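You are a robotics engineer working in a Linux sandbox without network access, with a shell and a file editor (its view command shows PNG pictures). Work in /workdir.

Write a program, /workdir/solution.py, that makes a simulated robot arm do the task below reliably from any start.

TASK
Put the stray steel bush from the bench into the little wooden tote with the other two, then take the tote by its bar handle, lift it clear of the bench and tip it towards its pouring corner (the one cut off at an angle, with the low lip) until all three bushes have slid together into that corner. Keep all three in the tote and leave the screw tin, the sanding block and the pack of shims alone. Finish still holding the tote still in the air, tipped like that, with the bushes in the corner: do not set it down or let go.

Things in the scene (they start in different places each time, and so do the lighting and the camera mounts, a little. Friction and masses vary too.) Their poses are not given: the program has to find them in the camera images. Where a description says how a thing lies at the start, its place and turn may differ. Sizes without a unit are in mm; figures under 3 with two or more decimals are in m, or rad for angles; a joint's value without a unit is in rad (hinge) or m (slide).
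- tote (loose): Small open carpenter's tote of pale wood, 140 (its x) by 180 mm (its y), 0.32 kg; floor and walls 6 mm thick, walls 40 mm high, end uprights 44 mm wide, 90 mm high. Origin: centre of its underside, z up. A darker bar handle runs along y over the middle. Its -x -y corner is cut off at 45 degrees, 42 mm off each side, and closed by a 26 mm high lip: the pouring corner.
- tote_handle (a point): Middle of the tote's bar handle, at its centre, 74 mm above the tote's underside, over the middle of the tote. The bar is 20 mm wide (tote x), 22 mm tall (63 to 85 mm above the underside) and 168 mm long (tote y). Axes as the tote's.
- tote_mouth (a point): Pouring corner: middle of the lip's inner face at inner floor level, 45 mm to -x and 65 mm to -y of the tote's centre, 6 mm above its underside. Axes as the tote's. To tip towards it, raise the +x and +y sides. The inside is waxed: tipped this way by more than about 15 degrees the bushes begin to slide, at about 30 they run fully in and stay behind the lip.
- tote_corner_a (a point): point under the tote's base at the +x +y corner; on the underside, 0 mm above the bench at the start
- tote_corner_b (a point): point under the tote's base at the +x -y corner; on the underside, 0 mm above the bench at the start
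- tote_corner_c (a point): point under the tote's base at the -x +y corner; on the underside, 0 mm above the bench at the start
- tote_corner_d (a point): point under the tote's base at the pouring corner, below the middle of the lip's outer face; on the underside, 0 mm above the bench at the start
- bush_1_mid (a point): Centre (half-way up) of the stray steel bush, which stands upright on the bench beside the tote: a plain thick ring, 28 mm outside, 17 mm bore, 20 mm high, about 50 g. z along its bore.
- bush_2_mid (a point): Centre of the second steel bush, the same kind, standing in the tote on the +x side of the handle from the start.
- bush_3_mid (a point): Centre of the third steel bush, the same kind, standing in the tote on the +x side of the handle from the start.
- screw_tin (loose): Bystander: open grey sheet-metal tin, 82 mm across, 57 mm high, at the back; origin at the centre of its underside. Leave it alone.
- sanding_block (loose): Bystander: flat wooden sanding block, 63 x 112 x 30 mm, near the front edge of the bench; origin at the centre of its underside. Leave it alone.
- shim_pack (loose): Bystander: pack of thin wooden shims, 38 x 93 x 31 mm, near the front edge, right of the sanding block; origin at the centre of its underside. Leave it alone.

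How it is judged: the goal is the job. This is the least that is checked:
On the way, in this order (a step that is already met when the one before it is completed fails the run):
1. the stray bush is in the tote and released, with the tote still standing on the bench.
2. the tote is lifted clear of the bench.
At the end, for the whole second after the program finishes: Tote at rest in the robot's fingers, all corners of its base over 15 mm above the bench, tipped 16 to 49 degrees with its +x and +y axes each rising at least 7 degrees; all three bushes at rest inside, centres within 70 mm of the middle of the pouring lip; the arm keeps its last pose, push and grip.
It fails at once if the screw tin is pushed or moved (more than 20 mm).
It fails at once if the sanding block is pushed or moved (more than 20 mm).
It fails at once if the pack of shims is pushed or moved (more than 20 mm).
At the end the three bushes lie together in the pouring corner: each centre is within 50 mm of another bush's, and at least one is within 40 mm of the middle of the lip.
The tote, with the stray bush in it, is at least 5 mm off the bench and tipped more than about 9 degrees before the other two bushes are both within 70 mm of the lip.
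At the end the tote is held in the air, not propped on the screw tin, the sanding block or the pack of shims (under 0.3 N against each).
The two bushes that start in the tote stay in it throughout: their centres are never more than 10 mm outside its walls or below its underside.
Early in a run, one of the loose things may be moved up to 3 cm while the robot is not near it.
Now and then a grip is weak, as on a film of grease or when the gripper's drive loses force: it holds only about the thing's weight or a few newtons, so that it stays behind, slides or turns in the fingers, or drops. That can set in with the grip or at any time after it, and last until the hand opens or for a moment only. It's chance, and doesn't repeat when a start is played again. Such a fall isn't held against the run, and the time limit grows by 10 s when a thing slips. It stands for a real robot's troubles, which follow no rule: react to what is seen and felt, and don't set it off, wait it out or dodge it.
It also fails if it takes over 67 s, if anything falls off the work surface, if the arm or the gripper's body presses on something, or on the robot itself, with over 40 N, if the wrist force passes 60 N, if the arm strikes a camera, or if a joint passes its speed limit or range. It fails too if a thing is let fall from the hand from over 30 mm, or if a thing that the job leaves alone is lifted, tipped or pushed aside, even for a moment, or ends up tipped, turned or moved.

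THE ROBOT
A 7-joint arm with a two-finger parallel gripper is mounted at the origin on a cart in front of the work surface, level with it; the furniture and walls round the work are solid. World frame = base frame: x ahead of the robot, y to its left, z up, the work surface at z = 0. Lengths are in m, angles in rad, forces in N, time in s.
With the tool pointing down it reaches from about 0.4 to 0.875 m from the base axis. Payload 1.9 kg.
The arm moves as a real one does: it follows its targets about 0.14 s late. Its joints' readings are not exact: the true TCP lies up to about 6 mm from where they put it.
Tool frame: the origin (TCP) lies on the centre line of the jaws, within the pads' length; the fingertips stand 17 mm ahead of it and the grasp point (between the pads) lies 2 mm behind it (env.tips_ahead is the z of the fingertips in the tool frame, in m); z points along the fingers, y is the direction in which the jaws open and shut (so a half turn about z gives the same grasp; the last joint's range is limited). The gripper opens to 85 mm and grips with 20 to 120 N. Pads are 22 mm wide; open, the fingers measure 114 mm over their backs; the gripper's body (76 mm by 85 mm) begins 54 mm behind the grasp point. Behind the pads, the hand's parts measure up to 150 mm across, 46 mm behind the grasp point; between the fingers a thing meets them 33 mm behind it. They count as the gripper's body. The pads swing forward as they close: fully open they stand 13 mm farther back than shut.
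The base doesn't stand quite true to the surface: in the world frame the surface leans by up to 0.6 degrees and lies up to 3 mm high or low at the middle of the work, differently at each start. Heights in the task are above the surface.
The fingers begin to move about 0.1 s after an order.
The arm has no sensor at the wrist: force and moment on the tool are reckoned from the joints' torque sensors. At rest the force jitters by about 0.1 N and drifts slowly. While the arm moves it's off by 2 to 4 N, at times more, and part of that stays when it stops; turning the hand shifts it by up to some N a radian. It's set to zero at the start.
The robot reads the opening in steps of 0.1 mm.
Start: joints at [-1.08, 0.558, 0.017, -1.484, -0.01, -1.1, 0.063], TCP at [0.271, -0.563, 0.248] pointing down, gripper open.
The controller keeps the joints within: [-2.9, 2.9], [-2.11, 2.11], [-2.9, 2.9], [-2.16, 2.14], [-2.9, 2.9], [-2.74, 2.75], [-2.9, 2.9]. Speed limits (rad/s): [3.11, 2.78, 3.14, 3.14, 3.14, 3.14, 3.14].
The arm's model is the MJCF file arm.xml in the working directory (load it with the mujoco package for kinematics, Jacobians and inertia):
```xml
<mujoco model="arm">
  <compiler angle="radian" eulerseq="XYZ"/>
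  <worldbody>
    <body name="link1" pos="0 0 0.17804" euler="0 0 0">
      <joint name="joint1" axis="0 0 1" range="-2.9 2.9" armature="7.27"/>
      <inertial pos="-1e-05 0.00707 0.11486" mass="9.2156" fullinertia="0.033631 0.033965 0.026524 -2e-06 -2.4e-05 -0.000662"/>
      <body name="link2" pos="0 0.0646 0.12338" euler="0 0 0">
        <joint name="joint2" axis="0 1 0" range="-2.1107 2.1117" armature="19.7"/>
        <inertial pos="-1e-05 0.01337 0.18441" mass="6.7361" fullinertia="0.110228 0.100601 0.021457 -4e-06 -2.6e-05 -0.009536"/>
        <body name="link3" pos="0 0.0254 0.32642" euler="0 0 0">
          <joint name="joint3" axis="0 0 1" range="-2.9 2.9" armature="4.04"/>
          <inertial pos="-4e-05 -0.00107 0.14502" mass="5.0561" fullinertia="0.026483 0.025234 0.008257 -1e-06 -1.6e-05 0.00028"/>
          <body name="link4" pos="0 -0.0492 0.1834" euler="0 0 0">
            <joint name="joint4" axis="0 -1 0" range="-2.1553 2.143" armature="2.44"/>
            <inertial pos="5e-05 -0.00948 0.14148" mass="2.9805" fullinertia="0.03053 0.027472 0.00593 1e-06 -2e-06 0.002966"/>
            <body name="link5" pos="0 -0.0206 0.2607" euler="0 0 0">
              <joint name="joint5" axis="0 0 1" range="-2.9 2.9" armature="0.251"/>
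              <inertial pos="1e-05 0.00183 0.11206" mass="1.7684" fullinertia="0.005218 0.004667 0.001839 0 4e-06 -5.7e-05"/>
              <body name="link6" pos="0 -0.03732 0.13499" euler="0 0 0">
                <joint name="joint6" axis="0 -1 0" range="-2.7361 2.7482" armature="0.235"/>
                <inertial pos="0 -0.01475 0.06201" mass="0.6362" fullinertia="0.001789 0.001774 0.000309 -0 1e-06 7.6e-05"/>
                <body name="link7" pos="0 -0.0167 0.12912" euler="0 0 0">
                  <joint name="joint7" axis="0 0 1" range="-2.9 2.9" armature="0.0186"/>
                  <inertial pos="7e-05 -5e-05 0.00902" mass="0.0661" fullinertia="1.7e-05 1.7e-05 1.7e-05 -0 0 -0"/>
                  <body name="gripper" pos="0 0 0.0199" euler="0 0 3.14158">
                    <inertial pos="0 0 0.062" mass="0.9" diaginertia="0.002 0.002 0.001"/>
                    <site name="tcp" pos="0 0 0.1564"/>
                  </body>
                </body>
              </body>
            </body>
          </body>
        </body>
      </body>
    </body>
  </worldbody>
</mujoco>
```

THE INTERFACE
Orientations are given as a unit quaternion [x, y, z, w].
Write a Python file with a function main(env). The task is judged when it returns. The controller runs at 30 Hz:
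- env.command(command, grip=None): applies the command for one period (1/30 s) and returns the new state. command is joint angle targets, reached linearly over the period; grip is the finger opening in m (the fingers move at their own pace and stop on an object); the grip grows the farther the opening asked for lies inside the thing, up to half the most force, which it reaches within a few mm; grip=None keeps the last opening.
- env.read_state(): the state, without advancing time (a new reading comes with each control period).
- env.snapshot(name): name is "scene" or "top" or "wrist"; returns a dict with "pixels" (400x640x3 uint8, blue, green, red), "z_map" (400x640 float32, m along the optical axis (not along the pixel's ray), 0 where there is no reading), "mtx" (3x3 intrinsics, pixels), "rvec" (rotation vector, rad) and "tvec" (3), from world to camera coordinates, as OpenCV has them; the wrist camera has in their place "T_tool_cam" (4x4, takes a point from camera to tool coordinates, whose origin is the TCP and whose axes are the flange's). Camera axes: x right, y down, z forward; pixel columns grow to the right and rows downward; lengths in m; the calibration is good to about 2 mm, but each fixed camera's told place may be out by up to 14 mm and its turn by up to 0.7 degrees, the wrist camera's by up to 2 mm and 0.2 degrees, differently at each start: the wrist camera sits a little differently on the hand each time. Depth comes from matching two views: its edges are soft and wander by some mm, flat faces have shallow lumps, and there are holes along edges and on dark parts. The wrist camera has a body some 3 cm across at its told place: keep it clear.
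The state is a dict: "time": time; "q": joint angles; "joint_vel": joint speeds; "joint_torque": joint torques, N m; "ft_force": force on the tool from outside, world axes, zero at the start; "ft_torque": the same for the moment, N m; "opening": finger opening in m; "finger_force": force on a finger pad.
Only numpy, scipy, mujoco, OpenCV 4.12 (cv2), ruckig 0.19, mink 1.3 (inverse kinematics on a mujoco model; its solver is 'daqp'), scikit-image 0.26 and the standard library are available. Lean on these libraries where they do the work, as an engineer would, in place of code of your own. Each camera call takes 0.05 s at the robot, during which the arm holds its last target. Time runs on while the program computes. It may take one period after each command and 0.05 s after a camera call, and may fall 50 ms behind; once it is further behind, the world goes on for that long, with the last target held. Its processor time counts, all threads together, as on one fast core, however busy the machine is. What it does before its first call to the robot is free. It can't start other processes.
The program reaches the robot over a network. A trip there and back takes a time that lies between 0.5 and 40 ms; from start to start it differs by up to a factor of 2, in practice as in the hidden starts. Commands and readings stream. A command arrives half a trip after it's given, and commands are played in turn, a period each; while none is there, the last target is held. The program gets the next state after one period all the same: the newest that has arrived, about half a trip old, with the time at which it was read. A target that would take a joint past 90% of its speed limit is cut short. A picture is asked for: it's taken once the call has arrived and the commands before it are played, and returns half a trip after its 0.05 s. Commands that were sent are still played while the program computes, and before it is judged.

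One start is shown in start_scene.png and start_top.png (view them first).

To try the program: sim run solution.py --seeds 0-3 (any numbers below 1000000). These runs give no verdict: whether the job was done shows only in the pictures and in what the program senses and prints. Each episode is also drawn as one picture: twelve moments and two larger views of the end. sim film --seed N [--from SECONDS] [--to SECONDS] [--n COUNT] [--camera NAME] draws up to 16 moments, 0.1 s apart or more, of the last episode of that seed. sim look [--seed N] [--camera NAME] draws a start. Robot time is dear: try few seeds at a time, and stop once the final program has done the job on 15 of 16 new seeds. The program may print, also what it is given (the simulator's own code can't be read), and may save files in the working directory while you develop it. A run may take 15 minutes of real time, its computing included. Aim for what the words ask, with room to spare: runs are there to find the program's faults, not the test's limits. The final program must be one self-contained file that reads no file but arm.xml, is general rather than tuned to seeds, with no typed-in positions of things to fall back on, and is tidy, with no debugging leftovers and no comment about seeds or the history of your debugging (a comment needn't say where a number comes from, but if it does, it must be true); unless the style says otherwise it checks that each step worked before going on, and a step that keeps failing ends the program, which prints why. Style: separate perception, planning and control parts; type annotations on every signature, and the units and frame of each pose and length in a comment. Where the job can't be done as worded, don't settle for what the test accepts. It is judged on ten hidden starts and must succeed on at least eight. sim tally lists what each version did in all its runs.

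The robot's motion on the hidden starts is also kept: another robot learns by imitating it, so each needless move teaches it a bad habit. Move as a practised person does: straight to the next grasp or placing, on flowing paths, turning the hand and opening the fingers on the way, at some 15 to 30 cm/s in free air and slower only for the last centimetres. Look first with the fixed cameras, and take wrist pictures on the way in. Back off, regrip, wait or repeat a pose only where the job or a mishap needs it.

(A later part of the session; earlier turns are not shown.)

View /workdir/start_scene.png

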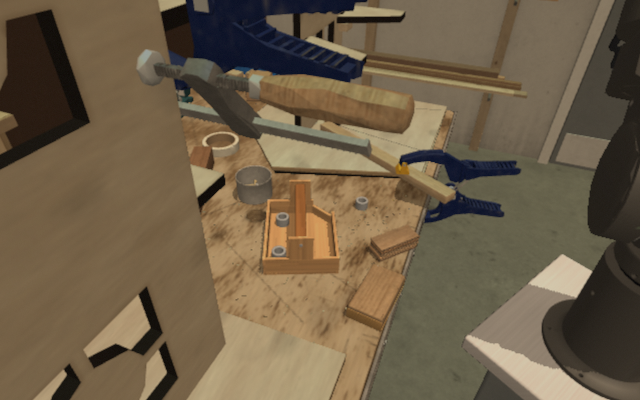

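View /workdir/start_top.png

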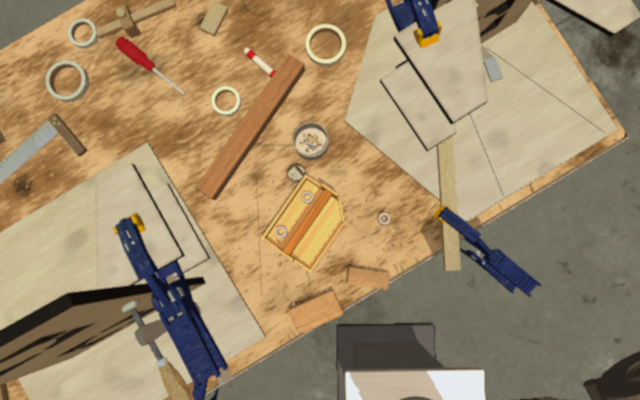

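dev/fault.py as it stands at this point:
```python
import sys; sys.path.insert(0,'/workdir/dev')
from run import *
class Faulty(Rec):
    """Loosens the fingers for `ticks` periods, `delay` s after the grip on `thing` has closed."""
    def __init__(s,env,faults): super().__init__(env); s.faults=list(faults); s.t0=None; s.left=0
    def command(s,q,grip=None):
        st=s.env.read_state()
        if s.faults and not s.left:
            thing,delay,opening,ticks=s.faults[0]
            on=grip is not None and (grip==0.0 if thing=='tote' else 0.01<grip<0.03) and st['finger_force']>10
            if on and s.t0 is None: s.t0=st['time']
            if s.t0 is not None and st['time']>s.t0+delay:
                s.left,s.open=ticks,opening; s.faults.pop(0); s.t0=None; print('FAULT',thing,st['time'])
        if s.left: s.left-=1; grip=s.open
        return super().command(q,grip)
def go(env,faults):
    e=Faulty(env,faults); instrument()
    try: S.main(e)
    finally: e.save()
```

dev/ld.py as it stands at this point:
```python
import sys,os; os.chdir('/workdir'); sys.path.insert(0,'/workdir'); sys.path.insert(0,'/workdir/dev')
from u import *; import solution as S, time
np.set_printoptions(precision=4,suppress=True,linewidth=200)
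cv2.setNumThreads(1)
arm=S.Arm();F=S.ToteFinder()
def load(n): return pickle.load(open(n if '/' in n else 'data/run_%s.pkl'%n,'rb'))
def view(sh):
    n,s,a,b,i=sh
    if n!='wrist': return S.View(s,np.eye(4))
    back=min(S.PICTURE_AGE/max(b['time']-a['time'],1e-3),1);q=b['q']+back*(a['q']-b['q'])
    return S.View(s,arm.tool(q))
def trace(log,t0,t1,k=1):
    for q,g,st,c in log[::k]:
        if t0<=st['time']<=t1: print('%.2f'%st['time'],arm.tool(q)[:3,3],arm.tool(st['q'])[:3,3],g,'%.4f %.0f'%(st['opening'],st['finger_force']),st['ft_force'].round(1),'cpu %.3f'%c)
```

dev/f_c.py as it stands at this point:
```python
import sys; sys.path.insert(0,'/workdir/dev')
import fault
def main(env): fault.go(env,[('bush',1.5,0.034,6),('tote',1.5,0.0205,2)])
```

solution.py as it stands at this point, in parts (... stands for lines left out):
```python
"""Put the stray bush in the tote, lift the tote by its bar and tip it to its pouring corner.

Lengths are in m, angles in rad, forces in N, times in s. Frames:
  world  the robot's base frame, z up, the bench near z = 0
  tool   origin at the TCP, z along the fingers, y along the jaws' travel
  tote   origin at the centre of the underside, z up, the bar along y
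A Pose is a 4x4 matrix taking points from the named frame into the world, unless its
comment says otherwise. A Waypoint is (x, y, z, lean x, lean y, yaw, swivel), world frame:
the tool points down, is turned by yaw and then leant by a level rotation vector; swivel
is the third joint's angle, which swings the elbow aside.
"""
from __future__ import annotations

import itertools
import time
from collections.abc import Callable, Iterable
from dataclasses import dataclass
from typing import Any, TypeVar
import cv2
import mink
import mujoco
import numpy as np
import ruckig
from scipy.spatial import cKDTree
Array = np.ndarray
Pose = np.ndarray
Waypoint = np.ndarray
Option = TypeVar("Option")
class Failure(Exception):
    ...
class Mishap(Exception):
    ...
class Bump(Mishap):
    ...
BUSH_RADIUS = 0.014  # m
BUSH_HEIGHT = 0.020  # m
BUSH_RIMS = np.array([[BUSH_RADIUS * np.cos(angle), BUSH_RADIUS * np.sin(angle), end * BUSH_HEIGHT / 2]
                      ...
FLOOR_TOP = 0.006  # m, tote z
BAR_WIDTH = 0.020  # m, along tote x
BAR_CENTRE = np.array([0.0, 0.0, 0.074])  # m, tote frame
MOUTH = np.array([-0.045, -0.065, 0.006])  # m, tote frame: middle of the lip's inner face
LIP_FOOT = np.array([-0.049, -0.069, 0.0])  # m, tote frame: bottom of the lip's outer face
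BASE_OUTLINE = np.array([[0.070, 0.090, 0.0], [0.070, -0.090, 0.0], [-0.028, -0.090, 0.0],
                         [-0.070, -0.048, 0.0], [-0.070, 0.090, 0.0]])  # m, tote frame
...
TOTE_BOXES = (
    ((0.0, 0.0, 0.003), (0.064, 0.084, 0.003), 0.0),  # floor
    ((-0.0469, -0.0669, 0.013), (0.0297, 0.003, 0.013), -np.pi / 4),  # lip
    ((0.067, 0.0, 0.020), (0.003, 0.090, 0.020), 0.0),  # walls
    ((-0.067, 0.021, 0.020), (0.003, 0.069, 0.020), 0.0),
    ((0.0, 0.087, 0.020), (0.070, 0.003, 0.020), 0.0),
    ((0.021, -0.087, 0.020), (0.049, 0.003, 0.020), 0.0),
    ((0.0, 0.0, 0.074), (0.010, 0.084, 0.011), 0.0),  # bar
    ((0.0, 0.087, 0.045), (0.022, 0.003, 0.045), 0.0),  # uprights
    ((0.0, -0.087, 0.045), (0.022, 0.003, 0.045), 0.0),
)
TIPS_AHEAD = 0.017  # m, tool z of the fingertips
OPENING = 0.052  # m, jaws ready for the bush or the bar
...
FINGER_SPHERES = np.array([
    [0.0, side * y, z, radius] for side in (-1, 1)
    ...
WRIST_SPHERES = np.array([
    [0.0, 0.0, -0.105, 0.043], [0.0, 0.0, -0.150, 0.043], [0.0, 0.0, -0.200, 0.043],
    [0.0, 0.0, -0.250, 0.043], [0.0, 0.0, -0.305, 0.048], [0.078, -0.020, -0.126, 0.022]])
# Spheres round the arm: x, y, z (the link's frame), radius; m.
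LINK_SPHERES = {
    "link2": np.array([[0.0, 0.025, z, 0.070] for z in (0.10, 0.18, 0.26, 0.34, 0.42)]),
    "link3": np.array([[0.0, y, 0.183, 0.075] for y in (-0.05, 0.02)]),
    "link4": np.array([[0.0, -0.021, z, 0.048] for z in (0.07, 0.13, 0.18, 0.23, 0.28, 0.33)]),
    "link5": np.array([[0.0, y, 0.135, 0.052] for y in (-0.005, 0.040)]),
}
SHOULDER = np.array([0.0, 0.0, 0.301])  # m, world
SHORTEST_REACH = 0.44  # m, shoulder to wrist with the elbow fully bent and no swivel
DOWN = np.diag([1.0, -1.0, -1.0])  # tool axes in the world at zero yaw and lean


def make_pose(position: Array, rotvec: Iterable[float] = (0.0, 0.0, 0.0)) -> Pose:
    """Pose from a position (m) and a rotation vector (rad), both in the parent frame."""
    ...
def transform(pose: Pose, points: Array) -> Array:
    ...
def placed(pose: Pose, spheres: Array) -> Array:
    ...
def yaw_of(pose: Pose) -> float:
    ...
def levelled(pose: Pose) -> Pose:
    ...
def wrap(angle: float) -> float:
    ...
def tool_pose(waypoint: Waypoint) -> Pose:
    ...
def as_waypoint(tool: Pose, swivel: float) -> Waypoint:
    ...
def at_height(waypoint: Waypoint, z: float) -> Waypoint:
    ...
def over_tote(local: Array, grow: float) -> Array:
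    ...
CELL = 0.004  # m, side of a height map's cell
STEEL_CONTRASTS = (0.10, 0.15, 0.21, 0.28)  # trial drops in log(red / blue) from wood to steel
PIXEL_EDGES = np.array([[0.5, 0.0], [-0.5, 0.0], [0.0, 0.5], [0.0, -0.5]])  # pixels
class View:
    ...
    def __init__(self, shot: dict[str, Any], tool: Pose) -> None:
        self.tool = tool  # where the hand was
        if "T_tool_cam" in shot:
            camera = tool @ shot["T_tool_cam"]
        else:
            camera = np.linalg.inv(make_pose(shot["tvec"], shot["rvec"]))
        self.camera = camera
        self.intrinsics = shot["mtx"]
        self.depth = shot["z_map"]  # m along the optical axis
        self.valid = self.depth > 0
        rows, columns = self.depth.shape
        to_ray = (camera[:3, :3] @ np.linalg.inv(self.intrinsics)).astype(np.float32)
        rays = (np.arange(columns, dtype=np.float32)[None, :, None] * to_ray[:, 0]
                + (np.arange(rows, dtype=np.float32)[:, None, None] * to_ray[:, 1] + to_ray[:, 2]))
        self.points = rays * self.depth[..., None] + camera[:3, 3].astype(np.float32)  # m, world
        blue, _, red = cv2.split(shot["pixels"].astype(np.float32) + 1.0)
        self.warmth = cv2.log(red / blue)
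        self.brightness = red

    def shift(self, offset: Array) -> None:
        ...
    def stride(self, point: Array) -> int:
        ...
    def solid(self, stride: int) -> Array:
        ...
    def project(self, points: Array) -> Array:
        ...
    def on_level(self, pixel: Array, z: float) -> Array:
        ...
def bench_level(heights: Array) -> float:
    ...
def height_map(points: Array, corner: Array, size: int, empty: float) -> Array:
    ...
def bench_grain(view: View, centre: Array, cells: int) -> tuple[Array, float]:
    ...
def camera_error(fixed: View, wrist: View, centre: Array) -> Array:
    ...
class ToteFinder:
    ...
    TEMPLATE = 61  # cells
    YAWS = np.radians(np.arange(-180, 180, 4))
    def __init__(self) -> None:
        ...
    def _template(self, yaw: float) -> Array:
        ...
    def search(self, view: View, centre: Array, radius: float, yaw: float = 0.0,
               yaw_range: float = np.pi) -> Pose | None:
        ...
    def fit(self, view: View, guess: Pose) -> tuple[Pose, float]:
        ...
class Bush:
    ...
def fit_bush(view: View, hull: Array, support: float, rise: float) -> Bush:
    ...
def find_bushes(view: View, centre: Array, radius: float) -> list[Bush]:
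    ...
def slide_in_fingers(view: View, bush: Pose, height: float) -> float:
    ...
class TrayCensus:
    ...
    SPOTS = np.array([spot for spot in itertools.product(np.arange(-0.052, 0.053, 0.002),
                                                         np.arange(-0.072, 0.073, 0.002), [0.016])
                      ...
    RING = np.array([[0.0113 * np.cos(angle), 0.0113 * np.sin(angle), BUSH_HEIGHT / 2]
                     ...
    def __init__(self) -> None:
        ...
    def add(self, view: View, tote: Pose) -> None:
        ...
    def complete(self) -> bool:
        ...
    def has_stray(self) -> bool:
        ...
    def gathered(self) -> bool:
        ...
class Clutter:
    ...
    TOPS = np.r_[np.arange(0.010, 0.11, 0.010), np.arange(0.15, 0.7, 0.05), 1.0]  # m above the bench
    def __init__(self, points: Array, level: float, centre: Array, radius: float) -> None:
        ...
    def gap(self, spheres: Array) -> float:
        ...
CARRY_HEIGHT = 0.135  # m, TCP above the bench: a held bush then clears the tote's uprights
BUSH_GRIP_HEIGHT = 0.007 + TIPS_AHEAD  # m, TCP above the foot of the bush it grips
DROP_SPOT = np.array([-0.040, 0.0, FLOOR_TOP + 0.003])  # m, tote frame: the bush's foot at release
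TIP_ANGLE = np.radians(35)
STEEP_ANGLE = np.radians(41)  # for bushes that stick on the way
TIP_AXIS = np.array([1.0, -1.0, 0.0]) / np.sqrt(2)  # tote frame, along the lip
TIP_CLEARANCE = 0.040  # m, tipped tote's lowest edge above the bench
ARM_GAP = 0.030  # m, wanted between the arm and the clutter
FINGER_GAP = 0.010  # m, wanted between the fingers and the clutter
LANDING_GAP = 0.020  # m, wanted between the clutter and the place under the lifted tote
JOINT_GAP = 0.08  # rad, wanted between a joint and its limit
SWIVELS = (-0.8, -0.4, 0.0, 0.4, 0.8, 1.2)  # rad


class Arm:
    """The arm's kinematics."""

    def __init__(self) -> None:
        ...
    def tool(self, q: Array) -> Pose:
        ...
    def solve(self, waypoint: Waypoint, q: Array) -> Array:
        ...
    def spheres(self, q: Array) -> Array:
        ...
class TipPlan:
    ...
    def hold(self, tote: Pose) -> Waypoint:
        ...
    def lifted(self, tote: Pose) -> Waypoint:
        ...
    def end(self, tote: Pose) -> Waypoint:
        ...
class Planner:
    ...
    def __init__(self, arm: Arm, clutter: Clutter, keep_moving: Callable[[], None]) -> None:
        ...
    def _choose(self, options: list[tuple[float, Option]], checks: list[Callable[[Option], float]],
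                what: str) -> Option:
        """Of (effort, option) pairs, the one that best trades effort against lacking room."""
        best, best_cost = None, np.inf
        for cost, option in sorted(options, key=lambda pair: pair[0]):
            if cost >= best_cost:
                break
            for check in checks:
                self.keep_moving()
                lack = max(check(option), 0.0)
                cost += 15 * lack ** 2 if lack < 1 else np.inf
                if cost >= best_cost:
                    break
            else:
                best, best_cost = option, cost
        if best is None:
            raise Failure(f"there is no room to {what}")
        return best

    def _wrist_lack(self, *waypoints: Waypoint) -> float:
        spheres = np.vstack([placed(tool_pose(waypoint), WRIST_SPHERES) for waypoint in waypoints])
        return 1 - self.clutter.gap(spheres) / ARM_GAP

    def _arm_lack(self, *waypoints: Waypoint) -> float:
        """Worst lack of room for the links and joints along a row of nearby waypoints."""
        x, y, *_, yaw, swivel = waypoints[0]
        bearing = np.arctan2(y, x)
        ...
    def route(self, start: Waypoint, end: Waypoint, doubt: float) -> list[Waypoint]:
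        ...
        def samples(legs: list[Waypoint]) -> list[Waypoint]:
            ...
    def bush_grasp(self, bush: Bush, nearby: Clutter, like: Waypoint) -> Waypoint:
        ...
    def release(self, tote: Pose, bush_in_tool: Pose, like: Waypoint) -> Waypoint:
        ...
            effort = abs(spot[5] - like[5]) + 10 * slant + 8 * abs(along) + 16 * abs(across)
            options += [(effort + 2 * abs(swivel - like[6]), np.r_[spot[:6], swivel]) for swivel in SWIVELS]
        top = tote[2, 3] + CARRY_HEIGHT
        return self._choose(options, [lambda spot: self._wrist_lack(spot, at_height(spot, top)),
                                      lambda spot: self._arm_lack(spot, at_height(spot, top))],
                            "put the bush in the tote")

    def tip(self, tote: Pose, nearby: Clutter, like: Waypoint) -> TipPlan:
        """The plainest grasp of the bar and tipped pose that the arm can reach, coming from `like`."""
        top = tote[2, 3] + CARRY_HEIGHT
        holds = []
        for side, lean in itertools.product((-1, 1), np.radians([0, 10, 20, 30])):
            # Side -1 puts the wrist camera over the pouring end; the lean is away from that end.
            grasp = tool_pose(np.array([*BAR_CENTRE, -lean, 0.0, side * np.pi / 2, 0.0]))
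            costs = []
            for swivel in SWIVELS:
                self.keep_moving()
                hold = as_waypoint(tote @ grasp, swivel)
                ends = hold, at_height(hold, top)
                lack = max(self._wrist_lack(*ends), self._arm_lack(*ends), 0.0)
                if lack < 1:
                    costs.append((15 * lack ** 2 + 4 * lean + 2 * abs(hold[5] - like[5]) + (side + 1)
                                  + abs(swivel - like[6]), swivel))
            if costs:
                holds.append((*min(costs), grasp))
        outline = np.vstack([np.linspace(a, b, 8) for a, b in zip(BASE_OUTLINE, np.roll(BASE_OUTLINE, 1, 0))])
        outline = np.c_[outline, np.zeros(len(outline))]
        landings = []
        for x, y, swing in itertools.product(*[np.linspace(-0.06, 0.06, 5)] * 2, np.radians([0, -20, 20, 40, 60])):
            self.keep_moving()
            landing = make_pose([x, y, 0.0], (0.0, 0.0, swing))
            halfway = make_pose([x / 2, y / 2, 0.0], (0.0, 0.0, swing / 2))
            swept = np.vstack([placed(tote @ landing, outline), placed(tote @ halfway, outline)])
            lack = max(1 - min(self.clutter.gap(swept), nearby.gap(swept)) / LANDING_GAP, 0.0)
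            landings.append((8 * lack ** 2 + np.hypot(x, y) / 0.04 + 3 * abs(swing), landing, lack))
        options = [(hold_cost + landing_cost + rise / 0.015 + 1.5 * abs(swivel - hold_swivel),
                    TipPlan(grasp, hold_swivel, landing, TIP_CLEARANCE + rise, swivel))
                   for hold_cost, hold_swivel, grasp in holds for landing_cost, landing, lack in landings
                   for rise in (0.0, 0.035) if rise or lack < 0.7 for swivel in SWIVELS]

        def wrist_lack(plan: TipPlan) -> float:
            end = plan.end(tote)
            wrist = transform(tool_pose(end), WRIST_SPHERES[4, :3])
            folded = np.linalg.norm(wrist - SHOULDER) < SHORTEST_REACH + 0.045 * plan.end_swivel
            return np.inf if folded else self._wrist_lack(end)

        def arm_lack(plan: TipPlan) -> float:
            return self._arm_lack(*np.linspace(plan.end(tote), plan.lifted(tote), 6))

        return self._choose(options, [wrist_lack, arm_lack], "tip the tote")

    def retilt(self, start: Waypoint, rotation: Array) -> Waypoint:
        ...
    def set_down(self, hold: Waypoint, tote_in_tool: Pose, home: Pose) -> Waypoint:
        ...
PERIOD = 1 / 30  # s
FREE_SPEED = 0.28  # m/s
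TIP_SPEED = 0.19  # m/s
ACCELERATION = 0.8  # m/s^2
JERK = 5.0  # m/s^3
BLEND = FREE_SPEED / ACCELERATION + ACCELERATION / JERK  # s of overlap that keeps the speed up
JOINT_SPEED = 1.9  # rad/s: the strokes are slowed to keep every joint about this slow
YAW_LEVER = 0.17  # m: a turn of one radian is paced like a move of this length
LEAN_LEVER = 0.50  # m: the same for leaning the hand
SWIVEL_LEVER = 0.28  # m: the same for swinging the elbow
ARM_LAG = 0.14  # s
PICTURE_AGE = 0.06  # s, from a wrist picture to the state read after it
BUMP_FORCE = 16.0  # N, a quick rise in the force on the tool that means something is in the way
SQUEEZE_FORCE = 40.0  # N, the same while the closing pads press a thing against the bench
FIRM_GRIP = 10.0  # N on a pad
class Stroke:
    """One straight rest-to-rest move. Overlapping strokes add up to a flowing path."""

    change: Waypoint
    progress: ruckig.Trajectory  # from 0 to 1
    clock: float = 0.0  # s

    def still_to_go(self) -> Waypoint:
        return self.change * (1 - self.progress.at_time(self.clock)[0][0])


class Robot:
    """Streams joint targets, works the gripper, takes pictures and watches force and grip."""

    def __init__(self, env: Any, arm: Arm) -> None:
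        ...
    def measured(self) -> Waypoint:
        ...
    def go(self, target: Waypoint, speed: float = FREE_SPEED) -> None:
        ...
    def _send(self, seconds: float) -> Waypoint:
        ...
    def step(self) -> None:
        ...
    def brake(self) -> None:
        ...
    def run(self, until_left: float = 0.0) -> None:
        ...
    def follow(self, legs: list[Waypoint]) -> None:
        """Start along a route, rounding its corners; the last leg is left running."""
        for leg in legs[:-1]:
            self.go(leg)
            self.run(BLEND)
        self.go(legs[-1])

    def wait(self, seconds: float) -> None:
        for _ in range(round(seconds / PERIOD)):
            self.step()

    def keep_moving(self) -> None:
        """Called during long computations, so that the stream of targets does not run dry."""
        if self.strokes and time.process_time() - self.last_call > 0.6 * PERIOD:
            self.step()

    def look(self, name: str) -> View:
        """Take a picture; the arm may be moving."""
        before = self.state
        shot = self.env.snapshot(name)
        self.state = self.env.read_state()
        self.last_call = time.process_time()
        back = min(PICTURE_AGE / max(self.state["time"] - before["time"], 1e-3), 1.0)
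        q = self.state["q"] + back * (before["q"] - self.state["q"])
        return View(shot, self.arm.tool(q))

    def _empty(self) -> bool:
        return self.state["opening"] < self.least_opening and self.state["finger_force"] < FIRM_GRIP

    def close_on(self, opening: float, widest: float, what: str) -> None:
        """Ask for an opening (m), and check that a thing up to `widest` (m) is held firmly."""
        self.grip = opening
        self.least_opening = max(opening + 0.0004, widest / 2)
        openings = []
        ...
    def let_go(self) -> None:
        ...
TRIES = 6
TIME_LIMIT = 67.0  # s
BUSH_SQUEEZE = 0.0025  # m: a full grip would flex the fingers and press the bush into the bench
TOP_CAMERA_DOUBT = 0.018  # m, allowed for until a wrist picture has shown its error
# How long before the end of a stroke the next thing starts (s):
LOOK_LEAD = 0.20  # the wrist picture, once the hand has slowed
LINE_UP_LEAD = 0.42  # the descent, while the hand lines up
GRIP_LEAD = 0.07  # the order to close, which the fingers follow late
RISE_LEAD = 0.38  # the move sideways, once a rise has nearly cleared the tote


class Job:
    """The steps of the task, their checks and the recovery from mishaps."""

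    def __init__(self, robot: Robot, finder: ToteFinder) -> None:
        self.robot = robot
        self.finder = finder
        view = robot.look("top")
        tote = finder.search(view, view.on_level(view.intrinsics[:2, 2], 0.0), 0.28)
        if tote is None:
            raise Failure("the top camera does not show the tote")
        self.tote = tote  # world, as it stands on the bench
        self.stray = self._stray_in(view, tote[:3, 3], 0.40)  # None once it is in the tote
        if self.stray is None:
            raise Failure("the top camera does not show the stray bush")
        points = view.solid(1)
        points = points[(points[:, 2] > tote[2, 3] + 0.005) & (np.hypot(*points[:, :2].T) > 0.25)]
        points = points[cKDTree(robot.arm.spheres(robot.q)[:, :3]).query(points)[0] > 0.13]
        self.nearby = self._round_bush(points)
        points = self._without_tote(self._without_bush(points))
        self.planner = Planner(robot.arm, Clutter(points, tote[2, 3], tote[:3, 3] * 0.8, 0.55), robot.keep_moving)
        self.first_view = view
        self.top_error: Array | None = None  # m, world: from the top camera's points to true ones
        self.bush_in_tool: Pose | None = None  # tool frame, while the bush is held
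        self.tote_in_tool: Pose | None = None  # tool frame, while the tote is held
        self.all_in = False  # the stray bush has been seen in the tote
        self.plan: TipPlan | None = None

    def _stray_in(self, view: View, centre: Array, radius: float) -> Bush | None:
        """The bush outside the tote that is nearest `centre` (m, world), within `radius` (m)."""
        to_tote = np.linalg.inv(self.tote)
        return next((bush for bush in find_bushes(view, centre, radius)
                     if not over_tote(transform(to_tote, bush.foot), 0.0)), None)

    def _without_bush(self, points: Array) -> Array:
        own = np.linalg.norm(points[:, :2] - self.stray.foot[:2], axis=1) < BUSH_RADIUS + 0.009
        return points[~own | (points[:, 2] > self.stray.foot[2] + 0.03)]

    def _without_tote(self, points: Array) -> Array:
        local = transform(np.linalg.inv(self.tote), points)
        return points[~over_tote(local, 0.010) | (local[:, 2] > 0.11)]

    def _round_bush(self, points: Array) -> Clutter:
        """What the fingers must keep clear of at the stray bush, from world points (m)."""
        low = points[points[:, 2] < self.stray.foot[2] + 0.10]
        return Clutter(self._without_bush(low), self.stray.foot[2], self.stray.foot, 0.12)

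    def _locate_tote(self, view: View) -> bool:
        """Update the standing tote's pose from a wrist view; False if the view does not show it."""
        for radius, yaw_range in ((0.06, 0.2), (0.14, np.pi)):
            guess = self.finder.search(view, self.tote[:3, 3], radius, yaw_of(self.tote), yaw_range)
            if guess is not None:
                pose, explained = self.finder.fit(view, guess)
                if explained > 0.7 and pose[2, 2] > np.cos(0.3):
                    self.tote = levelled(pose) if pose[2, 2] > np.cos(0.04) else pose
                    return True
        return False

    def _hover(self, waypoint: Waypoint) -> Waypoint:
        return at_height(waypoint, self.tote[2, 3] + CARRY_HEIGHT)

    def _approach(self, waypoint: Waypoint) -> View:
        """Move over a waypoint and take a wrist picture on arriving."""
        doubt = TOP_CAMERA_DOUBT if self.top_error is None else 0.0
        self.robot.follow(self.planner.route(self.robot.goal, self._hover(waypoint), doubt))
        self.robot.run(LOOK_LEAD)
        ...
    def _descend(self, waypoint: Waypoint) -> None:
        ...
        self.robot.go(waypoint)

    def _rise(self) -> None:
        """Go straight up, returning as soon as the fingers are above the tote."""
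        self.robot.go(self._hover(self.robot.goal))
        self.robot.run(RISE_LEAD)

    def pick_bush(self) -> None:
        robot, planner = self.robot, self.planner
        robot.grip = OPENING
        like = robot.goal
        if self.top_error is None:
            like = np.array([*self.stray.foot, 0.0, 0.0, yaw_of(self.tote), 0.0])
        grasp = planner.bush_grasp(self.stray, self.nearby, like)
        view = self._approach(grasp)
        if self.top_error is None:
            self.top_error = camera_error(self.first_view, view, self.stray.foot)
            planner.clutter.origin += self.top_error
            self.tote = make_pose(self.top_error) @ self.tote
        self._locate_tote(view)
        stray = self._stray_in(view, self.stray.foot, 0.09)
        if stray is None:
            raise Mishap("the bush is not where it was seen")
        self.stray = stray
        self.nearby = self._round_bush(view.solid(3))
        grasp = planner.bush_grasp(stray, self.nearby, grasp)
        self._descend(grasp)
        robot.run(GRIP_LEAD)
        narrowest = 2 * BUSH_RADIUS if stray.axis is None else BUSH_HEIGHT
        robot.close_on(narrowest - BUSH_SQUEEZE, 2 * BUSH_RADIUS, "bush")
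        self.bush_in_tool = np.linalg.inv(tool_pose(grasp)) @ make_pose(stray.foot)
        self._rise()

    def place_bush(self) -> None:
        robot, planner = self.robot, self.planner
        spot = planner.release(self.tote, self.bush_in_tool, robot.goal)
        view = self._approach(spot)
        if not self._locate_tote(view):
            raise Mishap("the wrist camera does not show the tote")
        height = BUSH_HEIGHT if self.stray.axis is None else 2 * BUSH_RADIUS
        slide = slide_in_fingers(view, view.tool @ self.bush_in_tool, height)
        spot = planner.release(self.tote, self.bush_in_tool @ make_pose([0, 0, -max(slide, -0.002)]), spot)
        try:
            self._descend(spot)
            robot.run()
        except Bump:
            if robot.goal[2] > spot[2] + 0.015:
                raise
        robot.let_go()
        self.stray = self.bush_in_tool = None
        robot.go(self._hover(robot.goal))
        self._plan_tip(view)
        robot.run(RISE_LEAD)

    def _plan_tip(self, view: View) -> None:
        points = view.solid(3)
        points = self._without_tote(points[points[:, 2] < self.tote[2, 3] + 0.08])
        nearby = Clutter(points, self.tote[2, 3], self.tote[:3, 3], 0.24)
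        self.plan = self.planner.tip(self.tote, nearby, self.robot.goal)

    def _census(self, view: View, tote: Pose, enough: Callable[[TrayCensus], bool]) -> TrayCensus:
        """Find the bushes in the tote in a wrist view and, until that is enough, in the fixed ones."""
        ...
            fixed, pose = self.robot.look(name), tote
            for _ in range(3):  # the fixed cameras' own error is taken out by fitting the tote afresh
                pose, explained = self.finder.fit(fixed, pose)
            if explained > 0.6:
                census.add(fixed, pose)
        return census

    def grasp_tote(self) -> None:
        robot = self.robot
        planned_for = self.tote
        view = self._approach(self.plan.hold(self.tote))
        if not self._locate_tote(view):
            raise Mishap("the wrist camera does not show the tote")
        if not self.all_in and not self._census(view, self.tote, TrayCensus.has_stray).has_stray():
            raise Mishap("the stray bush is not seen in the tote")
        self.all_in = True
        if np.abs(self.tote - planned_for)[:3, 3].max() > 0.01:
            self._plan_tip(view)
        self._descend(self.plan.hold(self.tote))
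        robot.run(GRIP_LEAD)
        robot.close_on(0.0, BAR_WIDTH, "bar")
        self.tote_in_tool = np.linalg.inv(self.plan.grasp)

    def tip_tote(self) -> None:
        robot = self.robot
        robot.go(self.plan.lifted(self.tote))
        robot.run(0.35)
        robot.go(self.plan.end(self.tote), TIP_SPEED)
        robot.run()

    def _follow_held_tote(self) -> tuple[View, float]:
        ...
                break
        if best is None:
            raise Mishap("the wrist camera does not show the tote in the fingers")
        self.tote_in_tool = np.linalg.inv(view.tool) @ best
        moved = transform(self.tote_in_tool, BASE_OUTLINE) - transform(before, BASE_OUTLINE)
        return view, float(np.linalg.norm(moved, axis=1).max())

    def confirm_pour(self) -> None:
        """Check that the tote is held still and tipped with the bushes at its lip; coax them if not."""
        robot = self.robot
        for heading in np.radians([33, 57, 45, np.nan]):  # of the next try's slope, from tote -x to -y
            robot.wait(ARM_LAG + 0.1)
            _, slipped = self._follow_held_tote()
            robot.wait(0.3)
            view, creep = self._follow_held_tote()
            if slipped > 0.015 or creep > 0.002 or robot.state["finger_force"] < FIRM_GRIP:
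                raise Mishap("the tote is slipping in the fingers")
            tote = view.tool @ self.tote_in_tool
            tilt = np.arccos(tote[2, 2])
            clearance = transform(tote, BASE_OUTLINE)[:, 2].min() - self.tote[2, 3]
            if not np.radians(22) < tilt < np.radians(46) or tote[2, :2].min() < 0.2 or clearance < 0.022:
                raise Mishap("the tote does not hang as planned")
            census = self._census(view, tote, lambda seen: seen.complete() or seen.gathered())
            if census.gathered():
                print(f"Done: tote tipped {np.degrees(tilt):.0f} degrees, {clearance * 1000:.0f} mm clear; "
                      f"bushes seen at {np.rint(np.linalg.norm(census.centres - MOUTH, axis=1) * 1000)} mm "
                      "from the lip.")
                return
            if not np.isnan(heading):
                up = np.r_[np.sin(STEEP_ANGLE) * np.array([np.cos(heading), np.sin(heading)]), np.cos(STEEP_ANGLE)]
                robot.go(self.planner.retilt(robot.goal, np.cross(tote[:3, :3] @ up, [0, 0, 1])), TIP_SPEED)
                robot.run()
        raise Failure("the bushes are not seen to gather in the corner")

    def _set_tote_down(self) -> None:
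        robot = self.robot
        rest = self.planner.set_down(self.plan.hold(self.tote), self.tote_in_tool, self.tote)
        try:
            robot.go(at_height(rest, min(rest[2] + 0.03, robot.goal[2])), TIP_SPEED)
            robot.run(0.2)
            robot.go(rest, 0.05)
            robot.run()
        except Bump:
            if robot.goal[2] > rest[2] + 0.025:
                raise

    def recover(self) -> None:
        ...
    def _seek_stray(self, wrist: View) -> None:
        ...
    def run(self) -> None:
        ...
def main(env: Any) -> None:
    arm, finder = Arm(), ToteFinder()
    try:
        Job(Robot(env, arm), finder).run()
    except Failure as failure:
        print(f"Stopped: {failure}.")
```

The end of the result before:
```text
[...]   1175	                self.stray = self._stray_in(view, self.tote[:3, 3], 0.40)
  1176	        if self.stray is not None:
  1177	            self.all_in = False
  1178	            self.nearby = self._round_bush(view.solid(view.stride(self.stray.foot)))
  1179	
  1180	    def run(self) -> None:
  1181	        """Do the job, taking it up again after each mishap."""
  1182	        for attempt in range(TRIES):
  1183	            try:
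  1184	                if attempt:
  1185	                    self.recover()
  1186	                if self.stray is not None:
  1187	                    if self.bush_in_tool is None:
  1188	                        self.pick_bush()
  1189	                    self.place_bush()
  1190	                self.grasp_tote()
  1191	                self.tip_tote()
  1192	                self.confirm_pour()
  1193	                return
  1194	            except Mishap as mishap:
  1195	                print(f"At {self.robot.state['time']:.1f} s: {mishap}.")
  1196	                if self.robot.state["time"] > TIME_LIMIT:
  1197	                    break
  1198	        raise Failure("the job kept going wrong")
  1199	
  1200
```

```bash
cd /workdir; python - <<'E'
s=open('solution.py').read()
def rep(a,b):
    global s
    assert s.count(a)==1,(s.count(a),a); s=s.replace(a,b)
# tote location
a=s.index('    def _locate_tote');b=s.index('    def _hover')
s=s[:a]+'''    def _locate_tote(self, view: View, yaw_range: float = 1.4) -> bool:
        """Update the standing tote's pose from a wrist view; False if the view does not show it.

        The turn allowed (rad) stays under a right angle, so that its ends cannot be mixed up.
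        """
        guess = self.finder.search(view, self.tote[:3, 3], 0.12, yaw_of(self.tote), yaw_range)
        if guess is None:
            return False
        pose, explained = self.finder.fit(view, self.finder.fit(view, guess)[0])
        if explained < 0.78 or pose[2, 2] < np.cos(0.3):
            return False
        self.tote = levelled(pose) if pose[2, 2] > np.cos(0.04) else pose
        return True

'''+s[b:]
rep('''        self._locate_tote(view)
        stray = self''','''        self._locate_tote(view, 0.2)  # often only partly in view from here
        stray = self''')
rep('''        self.tote = tote  # world, as it stands on the bench
''','''        inside = [transform(np.linalg.inv(tote), bush.foot) for bush in find_bushes(view, tote[:3, 3], 0.11)]
        if sum(foot[0] for foot in inside if over_tote(foot, -0.01)) < 0:  # they start on its +x side
            tote = tote @ make_pose(np.zeros(3), (0.0, 0.0, np.pi))
        self.tote = tote  # world, as it stands on the bench
''')
rep('''        points = view.solid(1)
        points = points[(points[:, 2] > tote[2, 3] + 0.005) & (np.hypot(*points[:, :2].T) > 0.25)]
        points = points[cKDTree(robot.arm.spheres(robot.q)[:, :3]).query(points)[0] > 0.13]
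        self.nearby = self._round_bush(points)
        points = self._without_tote(self._without_bush(points))
        self.planner = Planner(robot.arm, Clutter(points, tote[2, 3], tote[:3, 3] * 0.8, 0.55), robot.keep_moving)
''','''        points = view.solid(1)  # m, world; the bench, the robot's cart and the arm are left out next
        points = points[(points[:, 2] > tote[2, 3] + 0.005) & (np.hypot(*points[:, :2].T) > 0.25)]
        points = points[cKDTree(robot.arm.spheres(robot.q)[:, :3]).query(points)[0] > 0.13]
        self.nearby = self._round_bush(points)
        clutter = Clutter(self._without_tote(self._without_bush(points)), tote[2, 3], tote[:3, 3], 0.6)
        self.planner = Planner(robot.arm, clutter, robot.keep_moving)
''')
# final check
a=s.index('    def confirm_pour');b=s.index('    def _set_tote_down')
s=s[:a]+'''    def _check_held_still(self) -> View:
        """Check that the tote sits firmly in the fingers once the arm is at rest; returns the last view."""
        robot = self.robot
        robot.wait(ARM_LAG + 0.1)
        _, slipped = self._follow_held_tote()  # m
        if slipped < 0.015:
            robot.wait(0.3 if slipped < 0.004 else 0.8)
            robot.settle()
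            view, creep = self._follow_held_tote()  # m
            if creep < 0.002 and robot.state["finger_force"] > FIRM_GRIP:
                return view
        raise Mishap("the tote has slipped in the fingers")

    def confirm_pour(self) -> None:
        """Check that the tote hangs tipped with the bushes at its lip; coax them there if they stick."""
        headings = list(np.radians([33, 57, 45]))  # of further slopes to try, from tote -x towards -y
        while True:
            view = self._check_held_still()
            tote = view.tool @ self.tote_in_tool  # world
            tilt = np.degrees(np.arccos(tote[2, 2]))
            clearance = transform(tote, BASE_OUTLINE)[:, 2].min() - self.tote[2, 3]  # m
            if not 22 < tilt < 46 or tote[2, :2].min() < np.sin(np.radians(11)) or clearance < 0.022:
                raise Mishap("the tote does not hang as planned")
            census = self._census(view, tote, lambda seen: seen.complete() or seen.gathered())
            if census.gathered():
                distances = ", ".join(f"{1000 * np.linalg.norm(centre - MOUTH):.0f}" for centre in census.centres)
                print(f"Done: the tote is tipped {tilt:.0f} degrees and {1000 * clearance:.0f} mm clear of the "
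                      f"bench; bushes seen {distances} mm from the lip.")
                return
            if not headings:
                raise Failure("the bushes are not seen to gather in the corner")
            heading = headings.pop(0)
            up = np.array([np.cos(heading), np.sin(heading), 1 / np.tan(STEEP_ANGLE)]) * np.sin(STEEP_ANGLE)
            rotation = np.cross(tote[:3, :3] @ up, [0, 0, 1])  # rad, world: sets that tote axis upright
            self.robot.go(self.planner.retilt(self.robot.goal, rotation), TIP_SPEED)
            self.robot.run()

'''+s[b:]
rep('''    def wait(self, seconds: float) -> None:
        for _ in range(round(seconds / PERIOD)):
            self.step()
''','''    def wait(self, seconds: float) -> None:
        for _ in range(round(seconds / PERIOD)):
            self.step()

    def settle(self) -> None:
        """Wait, for a second at most, until the joints are at rest."""
        for _ in range(30):
            if np.abs(self.state["joint_vel"]).max() < 0.02:  # rad/s
                return
            self.step()
''')
rep('robot.run(0.35)','robot.run(TIP_LEAD)')
rep('''RISE_LEAD = 0.38  # the move sideways, once a rise has nearly cleared the tote
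''','''RISE_LEAD = 0.38  # the move sideways, once a rise has nearly cleared the tote
TIP_LEAD = 0.35  # the tipping, once the tote is leaving the bench
''')
rep('''    arm, finder = Arm(), ToteFinder()
''','''    cv2.setNumThreads(1)
    arm, finder = Arm(), ToteFinder()
''')
# planner tidy
a=s.index('    def tip(self');b=s.index('        options = [(hold_cost')
s=s[:a]+'''    def _bar_grasps(self, tote: Pose, like: Waypoint) -> list[tuple[float, float, Pose]]:
        """Reachable grasps of the bar: cost, best swivel (rad), tool pose in the tote frame."""
        grasps = []
        for side, lean in itertools.product((-1, 1), np.radians([0, 10, 20, 30])):
            # Side -1 puts the wrist camera over the pouring end; the lean is away from that end.
            grasp = tool_pose(np.array([*BAR_CENTRE, -lean, 0.0, side * np.pi / 2, 0.0]))
            costs = []
            for swivel in SWIVELS:
                self.keep_moving()
                hold = as_waypoint(tote @ grasp, swivel)
                ends = hold, at_height(hold, tote[2, 3] + CARRY_HEIGHT)
                lack = max(self._wrist_lack(*ends), self._arm_lack(*ends), 0.0)
                if lack < 1:
                    effort = 4 * lean + 2 * abs(hold[5] - like[5]) + abs(swivel - like[6]) + (side + 1)
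                    costs.append((effort + LACK_COST * lack ** 2, swivel))
            if costs:
                grasps.append((*min(costs), grasp))
        return grasps

    def _landings(self, tote: Pose, nearby: Clutter) -> list[tuple[float, Pose, float]]:
        """Places to hold the tote over: cost, pose in the standing tote's frame, lack of room."""
        outline = np.vstack([np.linspace(a, b, 8) for a, b in zip(BASE_OUTLINE, np.roll(BASE_OUTLINE, 1, 0))])
        outline = np.pad(outline, ((0, 0), (0, 1)))  # as spheres of no radius
        shifts = np.linspace(-0.06, 0.06, 5)  # m
        landings = []
        for x, y, swing in itertools.product(shifts, shifts, np.radians([0, -20, 20, 40, 60])):
            self.keep_moving()
            landing = make_pose([x, y, 0.0], (0.0, 0.0, swing))
            halfway = make_pose([x / 2, y / 2, 0.0], (0.0, 0.0, swing / 2))
            swept = np.vstack([placed(tote @ landing, outline), placed(tote @ halfway, outline)])
            lack = max(1 - min(self.clutter.gap(swept), nearby.gap(swept)) / LANDING_GAP, 0.0)
            landings.append((8 * lack ** 2 + np.hypot(x, y) / 0.04 + 3 * abs(swing), landing, lack))
        return landings

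    def tip(self, tote: Pose, nearby: Clutter, like: Waypoint) -> TipPlan:
        """The plainest grasp of the bar and tipped pose that the arm can reach, coming from `like`."""
        holds, landings = self._bar_grasps(tote, like), self._landings(tote, nearby)
        # Close to other things, the tote must go higher by `rise` (m), above their tops.
'''+s[b:]
rep('cost += 15 * lack ** 2','cost += LACK_COST * lack ** 2')
rep('SWIVELS = (','LACK_COST = 15.0  # of having no gap at all; turning the hand by a radian costs 1 to 2\nSWIVELS = (')
rep('''            wrist = transform(tool_pose(end), WRIST_SPHERES[4, :3])
''','''            wrist = transform(tool_pose(end), WRIST_CENTRE)
''')
rep('''SHORTEST_REACH + 0.045 * plan''','''SHORTEST_REACH + REACH_PER_SWIVEL * plan''')
rep('''SHOULDER = ''','''WRIST_CENTRE = np.array([0.0, 0.0, -0.305])  # m, tool frame
SHOULDER = ''')
rep('''DOWN = np''','''REACH_PER_SWIVEL = 0.045  # m/rad, roughly how that reach grows with the swivel
DOWN = np''')
rep('''comment says otherwise. A Waypoint''','''name or comment says otherwise. A Waypoint''')
rep('''        self.tool = tool  # where the hand was
''','''        self.tool = tool  # world: where the hand was
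''')
rep('''        self.camera = camera
''','''        self.camera = camera  # world
''')
rep('''        self.warmth = cv2.log(red / blue)
''','''        self.warmth = cv2.log(red / blue)  # high on wood, low on steel
''')
rep('''    def _without_bush(self, points: Array) -> Array:
''','''    def _without_bush(self, points: Array) -> Array:
        """World points (m) less those on the stray bush."""
''')
rep('''    def _without_tote(self, points: Array) -> Array:
''','''    def _without_tote(self, points: Array) -> Array:
        """World points (m) less those on the tote."""
''')
rep('''    def _hover(self, waypoint: Waypoint) -> Waypoint:
''','''    def _hover(self, waypoint: Waypoint) -> Waypoint:
        """The waypoint at carrying height."""
''')
rep('''    def pick_bush(self) -> None:
''','''    def pick_bush(self) -> None:
        """Go to the stray bush, grip it and lift it."""
''')
rep('''    def place_bush(self) -> None:
''','''    def place_bush(self) -> None:
        """Carry the bush over the tray, set it on the floor and withdraw."""
''')
rep('''            if robot.goal[2] > spot[2] + 0.015:
''','''            if robot.goal[2] > spot[2] + 0.015:  # any lower, and the bush has simply landed early
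''')
rep('''    def _plan_tip(self, view: View) -> None:
''','''    def _plan_tip(self, view: View) -> None:
        """Plan the bar grasp and the tipping, keeping clear of what a wrist view shows round the tote."""
''')
rep('''    def grasp_tote(self) -> None:
''','''    def grasp_tote(self) -> None:
        """Turn the hand across the bar, check that the stray bush is in, and grip the bar."""
''')
rep('''    def tip_tote(self) -> None:
''','''    def tip_tote(self) -> None:
        """Lift the tote and tip it in one flowing move."""
''')
rep('''    def _set_tote_down(self) -> None:
''','''    def _set_tote_down(self) -> None:
        """Level the held tote and lower it to where it stood."""
''')
rep('''    def _wrist_lack(self, *waypoints: Waypoint) -> float:
''','''    def _wrist_lack(self, *waypoints: Waypoint) -> float:
        """Worst lack of room for the hand's body, its camera and the wrist."""
''')
rep('''    def _empty(self) -> bool:
''','''    def _empty(self) -> bool:
        """Whether the fingers have closed on nothing."""
''')
rep('''    def still_to_go(self) -> Waypoint:
''','''    def still_to_go(self) -> Waypoint:
        """The part of the change that is not yet made."""
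''')
open('solution.py','w').write(s)
E
printf "import sys; sys.path.insert(0,'/workdir/dev')\nimport fault, numpy as np\nfault.S.TIP_ANGLE=np.radians(23)\ndef main(env): fault.go(env,[])\n" > dev/f_d.py
printf "import sys; sys.path.insert(0,'/workdir/dev')\nimport fault\ndef main(env): fault.go(env,[('bush',1.75,0.034,6),('tote',1.9,0.028,8)])\n" > dev/f_e.py
printf "import sys; sys.path.insert(0,'/workdir/dev')\nimport fault\ndef main(env): fault.go(env,[('bush',1.25,0.034,6),('tote',2.2,0.028,5)])\n" > dev/f_f.py
(sim run dev/f_d.py --seeds 8 > /tmp/oa & sim run dev/f_e.py --seeds 16 > /tmp/ob & sim run dev/f_f.py --seeds 10 > /tmp/oc; wait); cat /tmp/oa /tmp/ob /tmp/oc
```

```text
seed 8: ran (13.95 s, 0.37 s of it while the program computed)
  peaks (forces smoothed over 0.04 s; joint_speed as a share of its limit): {'wrist_N': 17.41, 'joint_speed': 0.59}
  printed:
    pick_bush t=4.87 tote [0.507 0.267 0.006] 36 stray (array([0.492, 0.019, 0.004]), None) goal [ 0.492  0.019  0.141 -0.    -0.     0.628  0.   ] open 0.0265 F 7
      slide 0.0039
    place_bush t=7.75 tote [0.508 0.267 0.004] 35 stray None goal [ 0.475  0.244  0.139  0.    -0.     0.607  0.   ] open 0.0520 F 0
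      census [[30.0, -36.0], [32.0, 28.0], [-40.0, -4.0]] hidden far 643
    grasp_tote t=10.23 tote [0.508 0.271 0.004] 35 stray None goal [ 0.508  0.271  0.078  0.    -0.    -0.958  0.4  ] open 0.0190 F 62
    tip_tote t=11.97 tote [0.508 0.271 0.004] 35 stray None goal [ 0.502  0.236  0.145  0.395 -0.069 -0.958  0.4  ] open 0.0190 F 60
      moved 0.0012
      moved 0.0002
      census [[-50.0, -28.0], [-28.0, -44.0], [-20.0, -72.0]] hidden far 1244
    Done: the tote is tipped 23 degrees and 41 mm clear of the bench; bushes seen 39, 29, 28 mm from the lip.
    /workdir/data/run_216070200.pkl
seed 8 drawn, picture: /workdir/pics/film_33_8.png
1 run
seed 16: ran (21.67 s, 0.66 s of it while the program computed)
  peaks (forces smoothed over 0.04 s; joint_speed as a share of its limit): {'wrist_N': 18.11, 'joint_speed': 0.52}
  printed:
    pick_bush t=4.96 tote [0.546 0.268 0.005] 44 stray (array([0.41 , 0.064, 0.006]), None) goal [ 0.41   0.064  0.14  -0.    -0.     0.768 -0.4  ] open 0.0261 F 28
      slide 0.0007
    FAULT bush 6.1583
    At 6.8 s: the thing slipped out of the fingers.
      census [[36.0, 26.0], [40.0, -50.0], [-46.0, 0.0]] hidden far 360
    recover t=7.91 tote [0.545 0.268 0.006] 45 stray None goal [ 0.516  0.238  0.141  0.    -0.     0.782  0.   ] open 0.0520 F 0
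      census [[36.0, 24.0], [40.0, -52.0], [-46.0, -2.0]] hidden far 532
    grasp_tote t=10.51 tote [0.544 0.271 0.006] 45 stray None goal [ 0.544  0.271  0.08   0.    -0.    -0.778  0.   ] open 0.0191 F 61
    FAULT tote 12.4083
    tip_tote t=12.81 tote [0.544 0.271 0.006] 45 stray None goal [ 0.523  0.235  0.155  0.611  0.005 -0.778  0.   ] open 0.0274 F 0
    At 13.1 s: the thing slipped out of the fingers.
      census [[-40.0, -48.0], [-40.0, -14.0], [-16.0, -68.0]] hidden far 434
    recover t=15.32 tote [0.535 0.282 0.006] 44 stray None goal [ 0.544  0.271  0.141  0.    -0.    -0.778  0.   ] open 0.0520 F 0
    grasp_tote t=16.87 tote [0.535 0.282 0.006] 44 stray None goal [ 0.535  0.282  0.08   0.    -0.    -0.811  0.   ] open 0.0191 F 61
    tip_tote t=19.17 tote [0.535 0.282 0.006] 44 stray None goal [ 0.533  0.225  0.155  0.611 -0.015 -0.811  0.   ] open 0.0187 F 64
      moved 0.0072
      moved 0.0003
      census [[-50.0, -22.0], [-40.0, -50.0], [-20.0, -70.0]] hidden far 1084
    Done: the tote is tipped 35 degrees and 35 mm clear of the bench; bushes seen 44, 19, 27 mm from the lip.
    /workdir/data/run_216080768.pkl
seed 16 drawn, picture: /workdir/pics/film_31_16.png
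1 run
seed 10: ran (27.18 s, 0.81 s of it while the program computed)
  peaks (forces smoothed over 0.04 s; joint_speed as a share of its limit): {'wrist_N': 17.59, 'joint_speed': 0.59}
  printed:
    pick_bush t=4.66 tote [0.541 0.204 0.005] -33 stray (array([ 0.461, -0.018,  0.003]), None) goal [ 0.461 -0.018  0.14  -0.     0.    -0.89  -0.4  ] open 0.0262 F 37
    FAULT bush 5.2917
    At 5.9 s: the thing slipped out of the fingers.
      census [[36.0, -16.0], [38.0, 52.0]] hidden far 342
      census [[36.0, -16.0], [38.0, 52.0], [12.0, -16.0]] hidden far 21
    recover t=6.51 tote [0.54  0.207 0.004] -33 stray None goal [ 0.504  0.208  0.14  -0.     0.    -0.602 -0.029] open 0.0520 F 0
      census [[36.0, -18.0], [38.0, 50.0]] hidden far 668
      census [[36.0, -18.0], [38.0, 50.0], [12.0, -14.0]] hidden far 161
    grasp_tote t=9.26 tote [0.543 0.207 0.004] -33 stray None goal [ 0.543  0.207  0.078 -0.147  0.094 -2.142  0.   ] open 0.0191 F 60
    FAULT tote 11.4583
    tip_tote t=11.53 tote [0.543 0.207 0.004] -33 stray None goal [ 0.487  0.195  0.152 -0.022 -0.5   -2.18  -0.8  ] open 0.0191 F 63
      moved 0.0733
    At 11.8 s: the tote has slipped in the fingers.
    At 12.1 s: the thing slipped out of the fingers.
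    recover t=14.25 tote [0.53  0.202 0.004] -28 stray (array([0.451, 0.105, 0.002]), np.float64(0.0)) goal [ 0.543  0.207  0.139 -0.147  0.094 -2.142  0.   ] open 0.0520 F 0
    pick_bush t=17.95 tote [0.527 0.203 0.004] -29 stray (array([0.447, 0.107, 0.003]), np.float64(0.0)) goal [ 0.446  0.107  0.139 -0.    -0.105 -0.    -0.4  ] open 0.0249 F 59
      slide 0.0020
    place_bush t=20.45 tote [0.525 0.202 0.003] -28 stray None goal [ 0.489  0.222  0.138 -0.049 -0.092 -0.488 -0.4  ] open 0.0520 F 0
      census [[-38.0, -48.0], [-34.0, -2.0], [-16.0, -66.0]] hidden far 557
    grasp_tote t=22.90 tote [0.53  0.204 0.004] -28 stray None goal [ 0.53   0.204  0.078  0.    -0.    -2.056 -0.4  ] open 0.0191 F 60
    tip_tote t=25.20 tote [0.53  0.204 0.004] -28 stray None goal [ 0.529  0.226  0.152  0.181 -0.583 -2.056 -0.8  ] open 0.0191 F 59
      moved 0.0020
      moved 0.0003
      census [[-38.0, -50.0], [-52.0, -24.0], [-20.0, -72.0]] hidden far 1243
    Done: the tote is tipped 35 degrees and 39 mm clear of the bench; bushes seen 19, 43, 28 mm from the lip.
    /workdir/data/run_216087075.pkl
seed 10 drawn, picture: /workdir/pics/film_32_10.png
1 run
```

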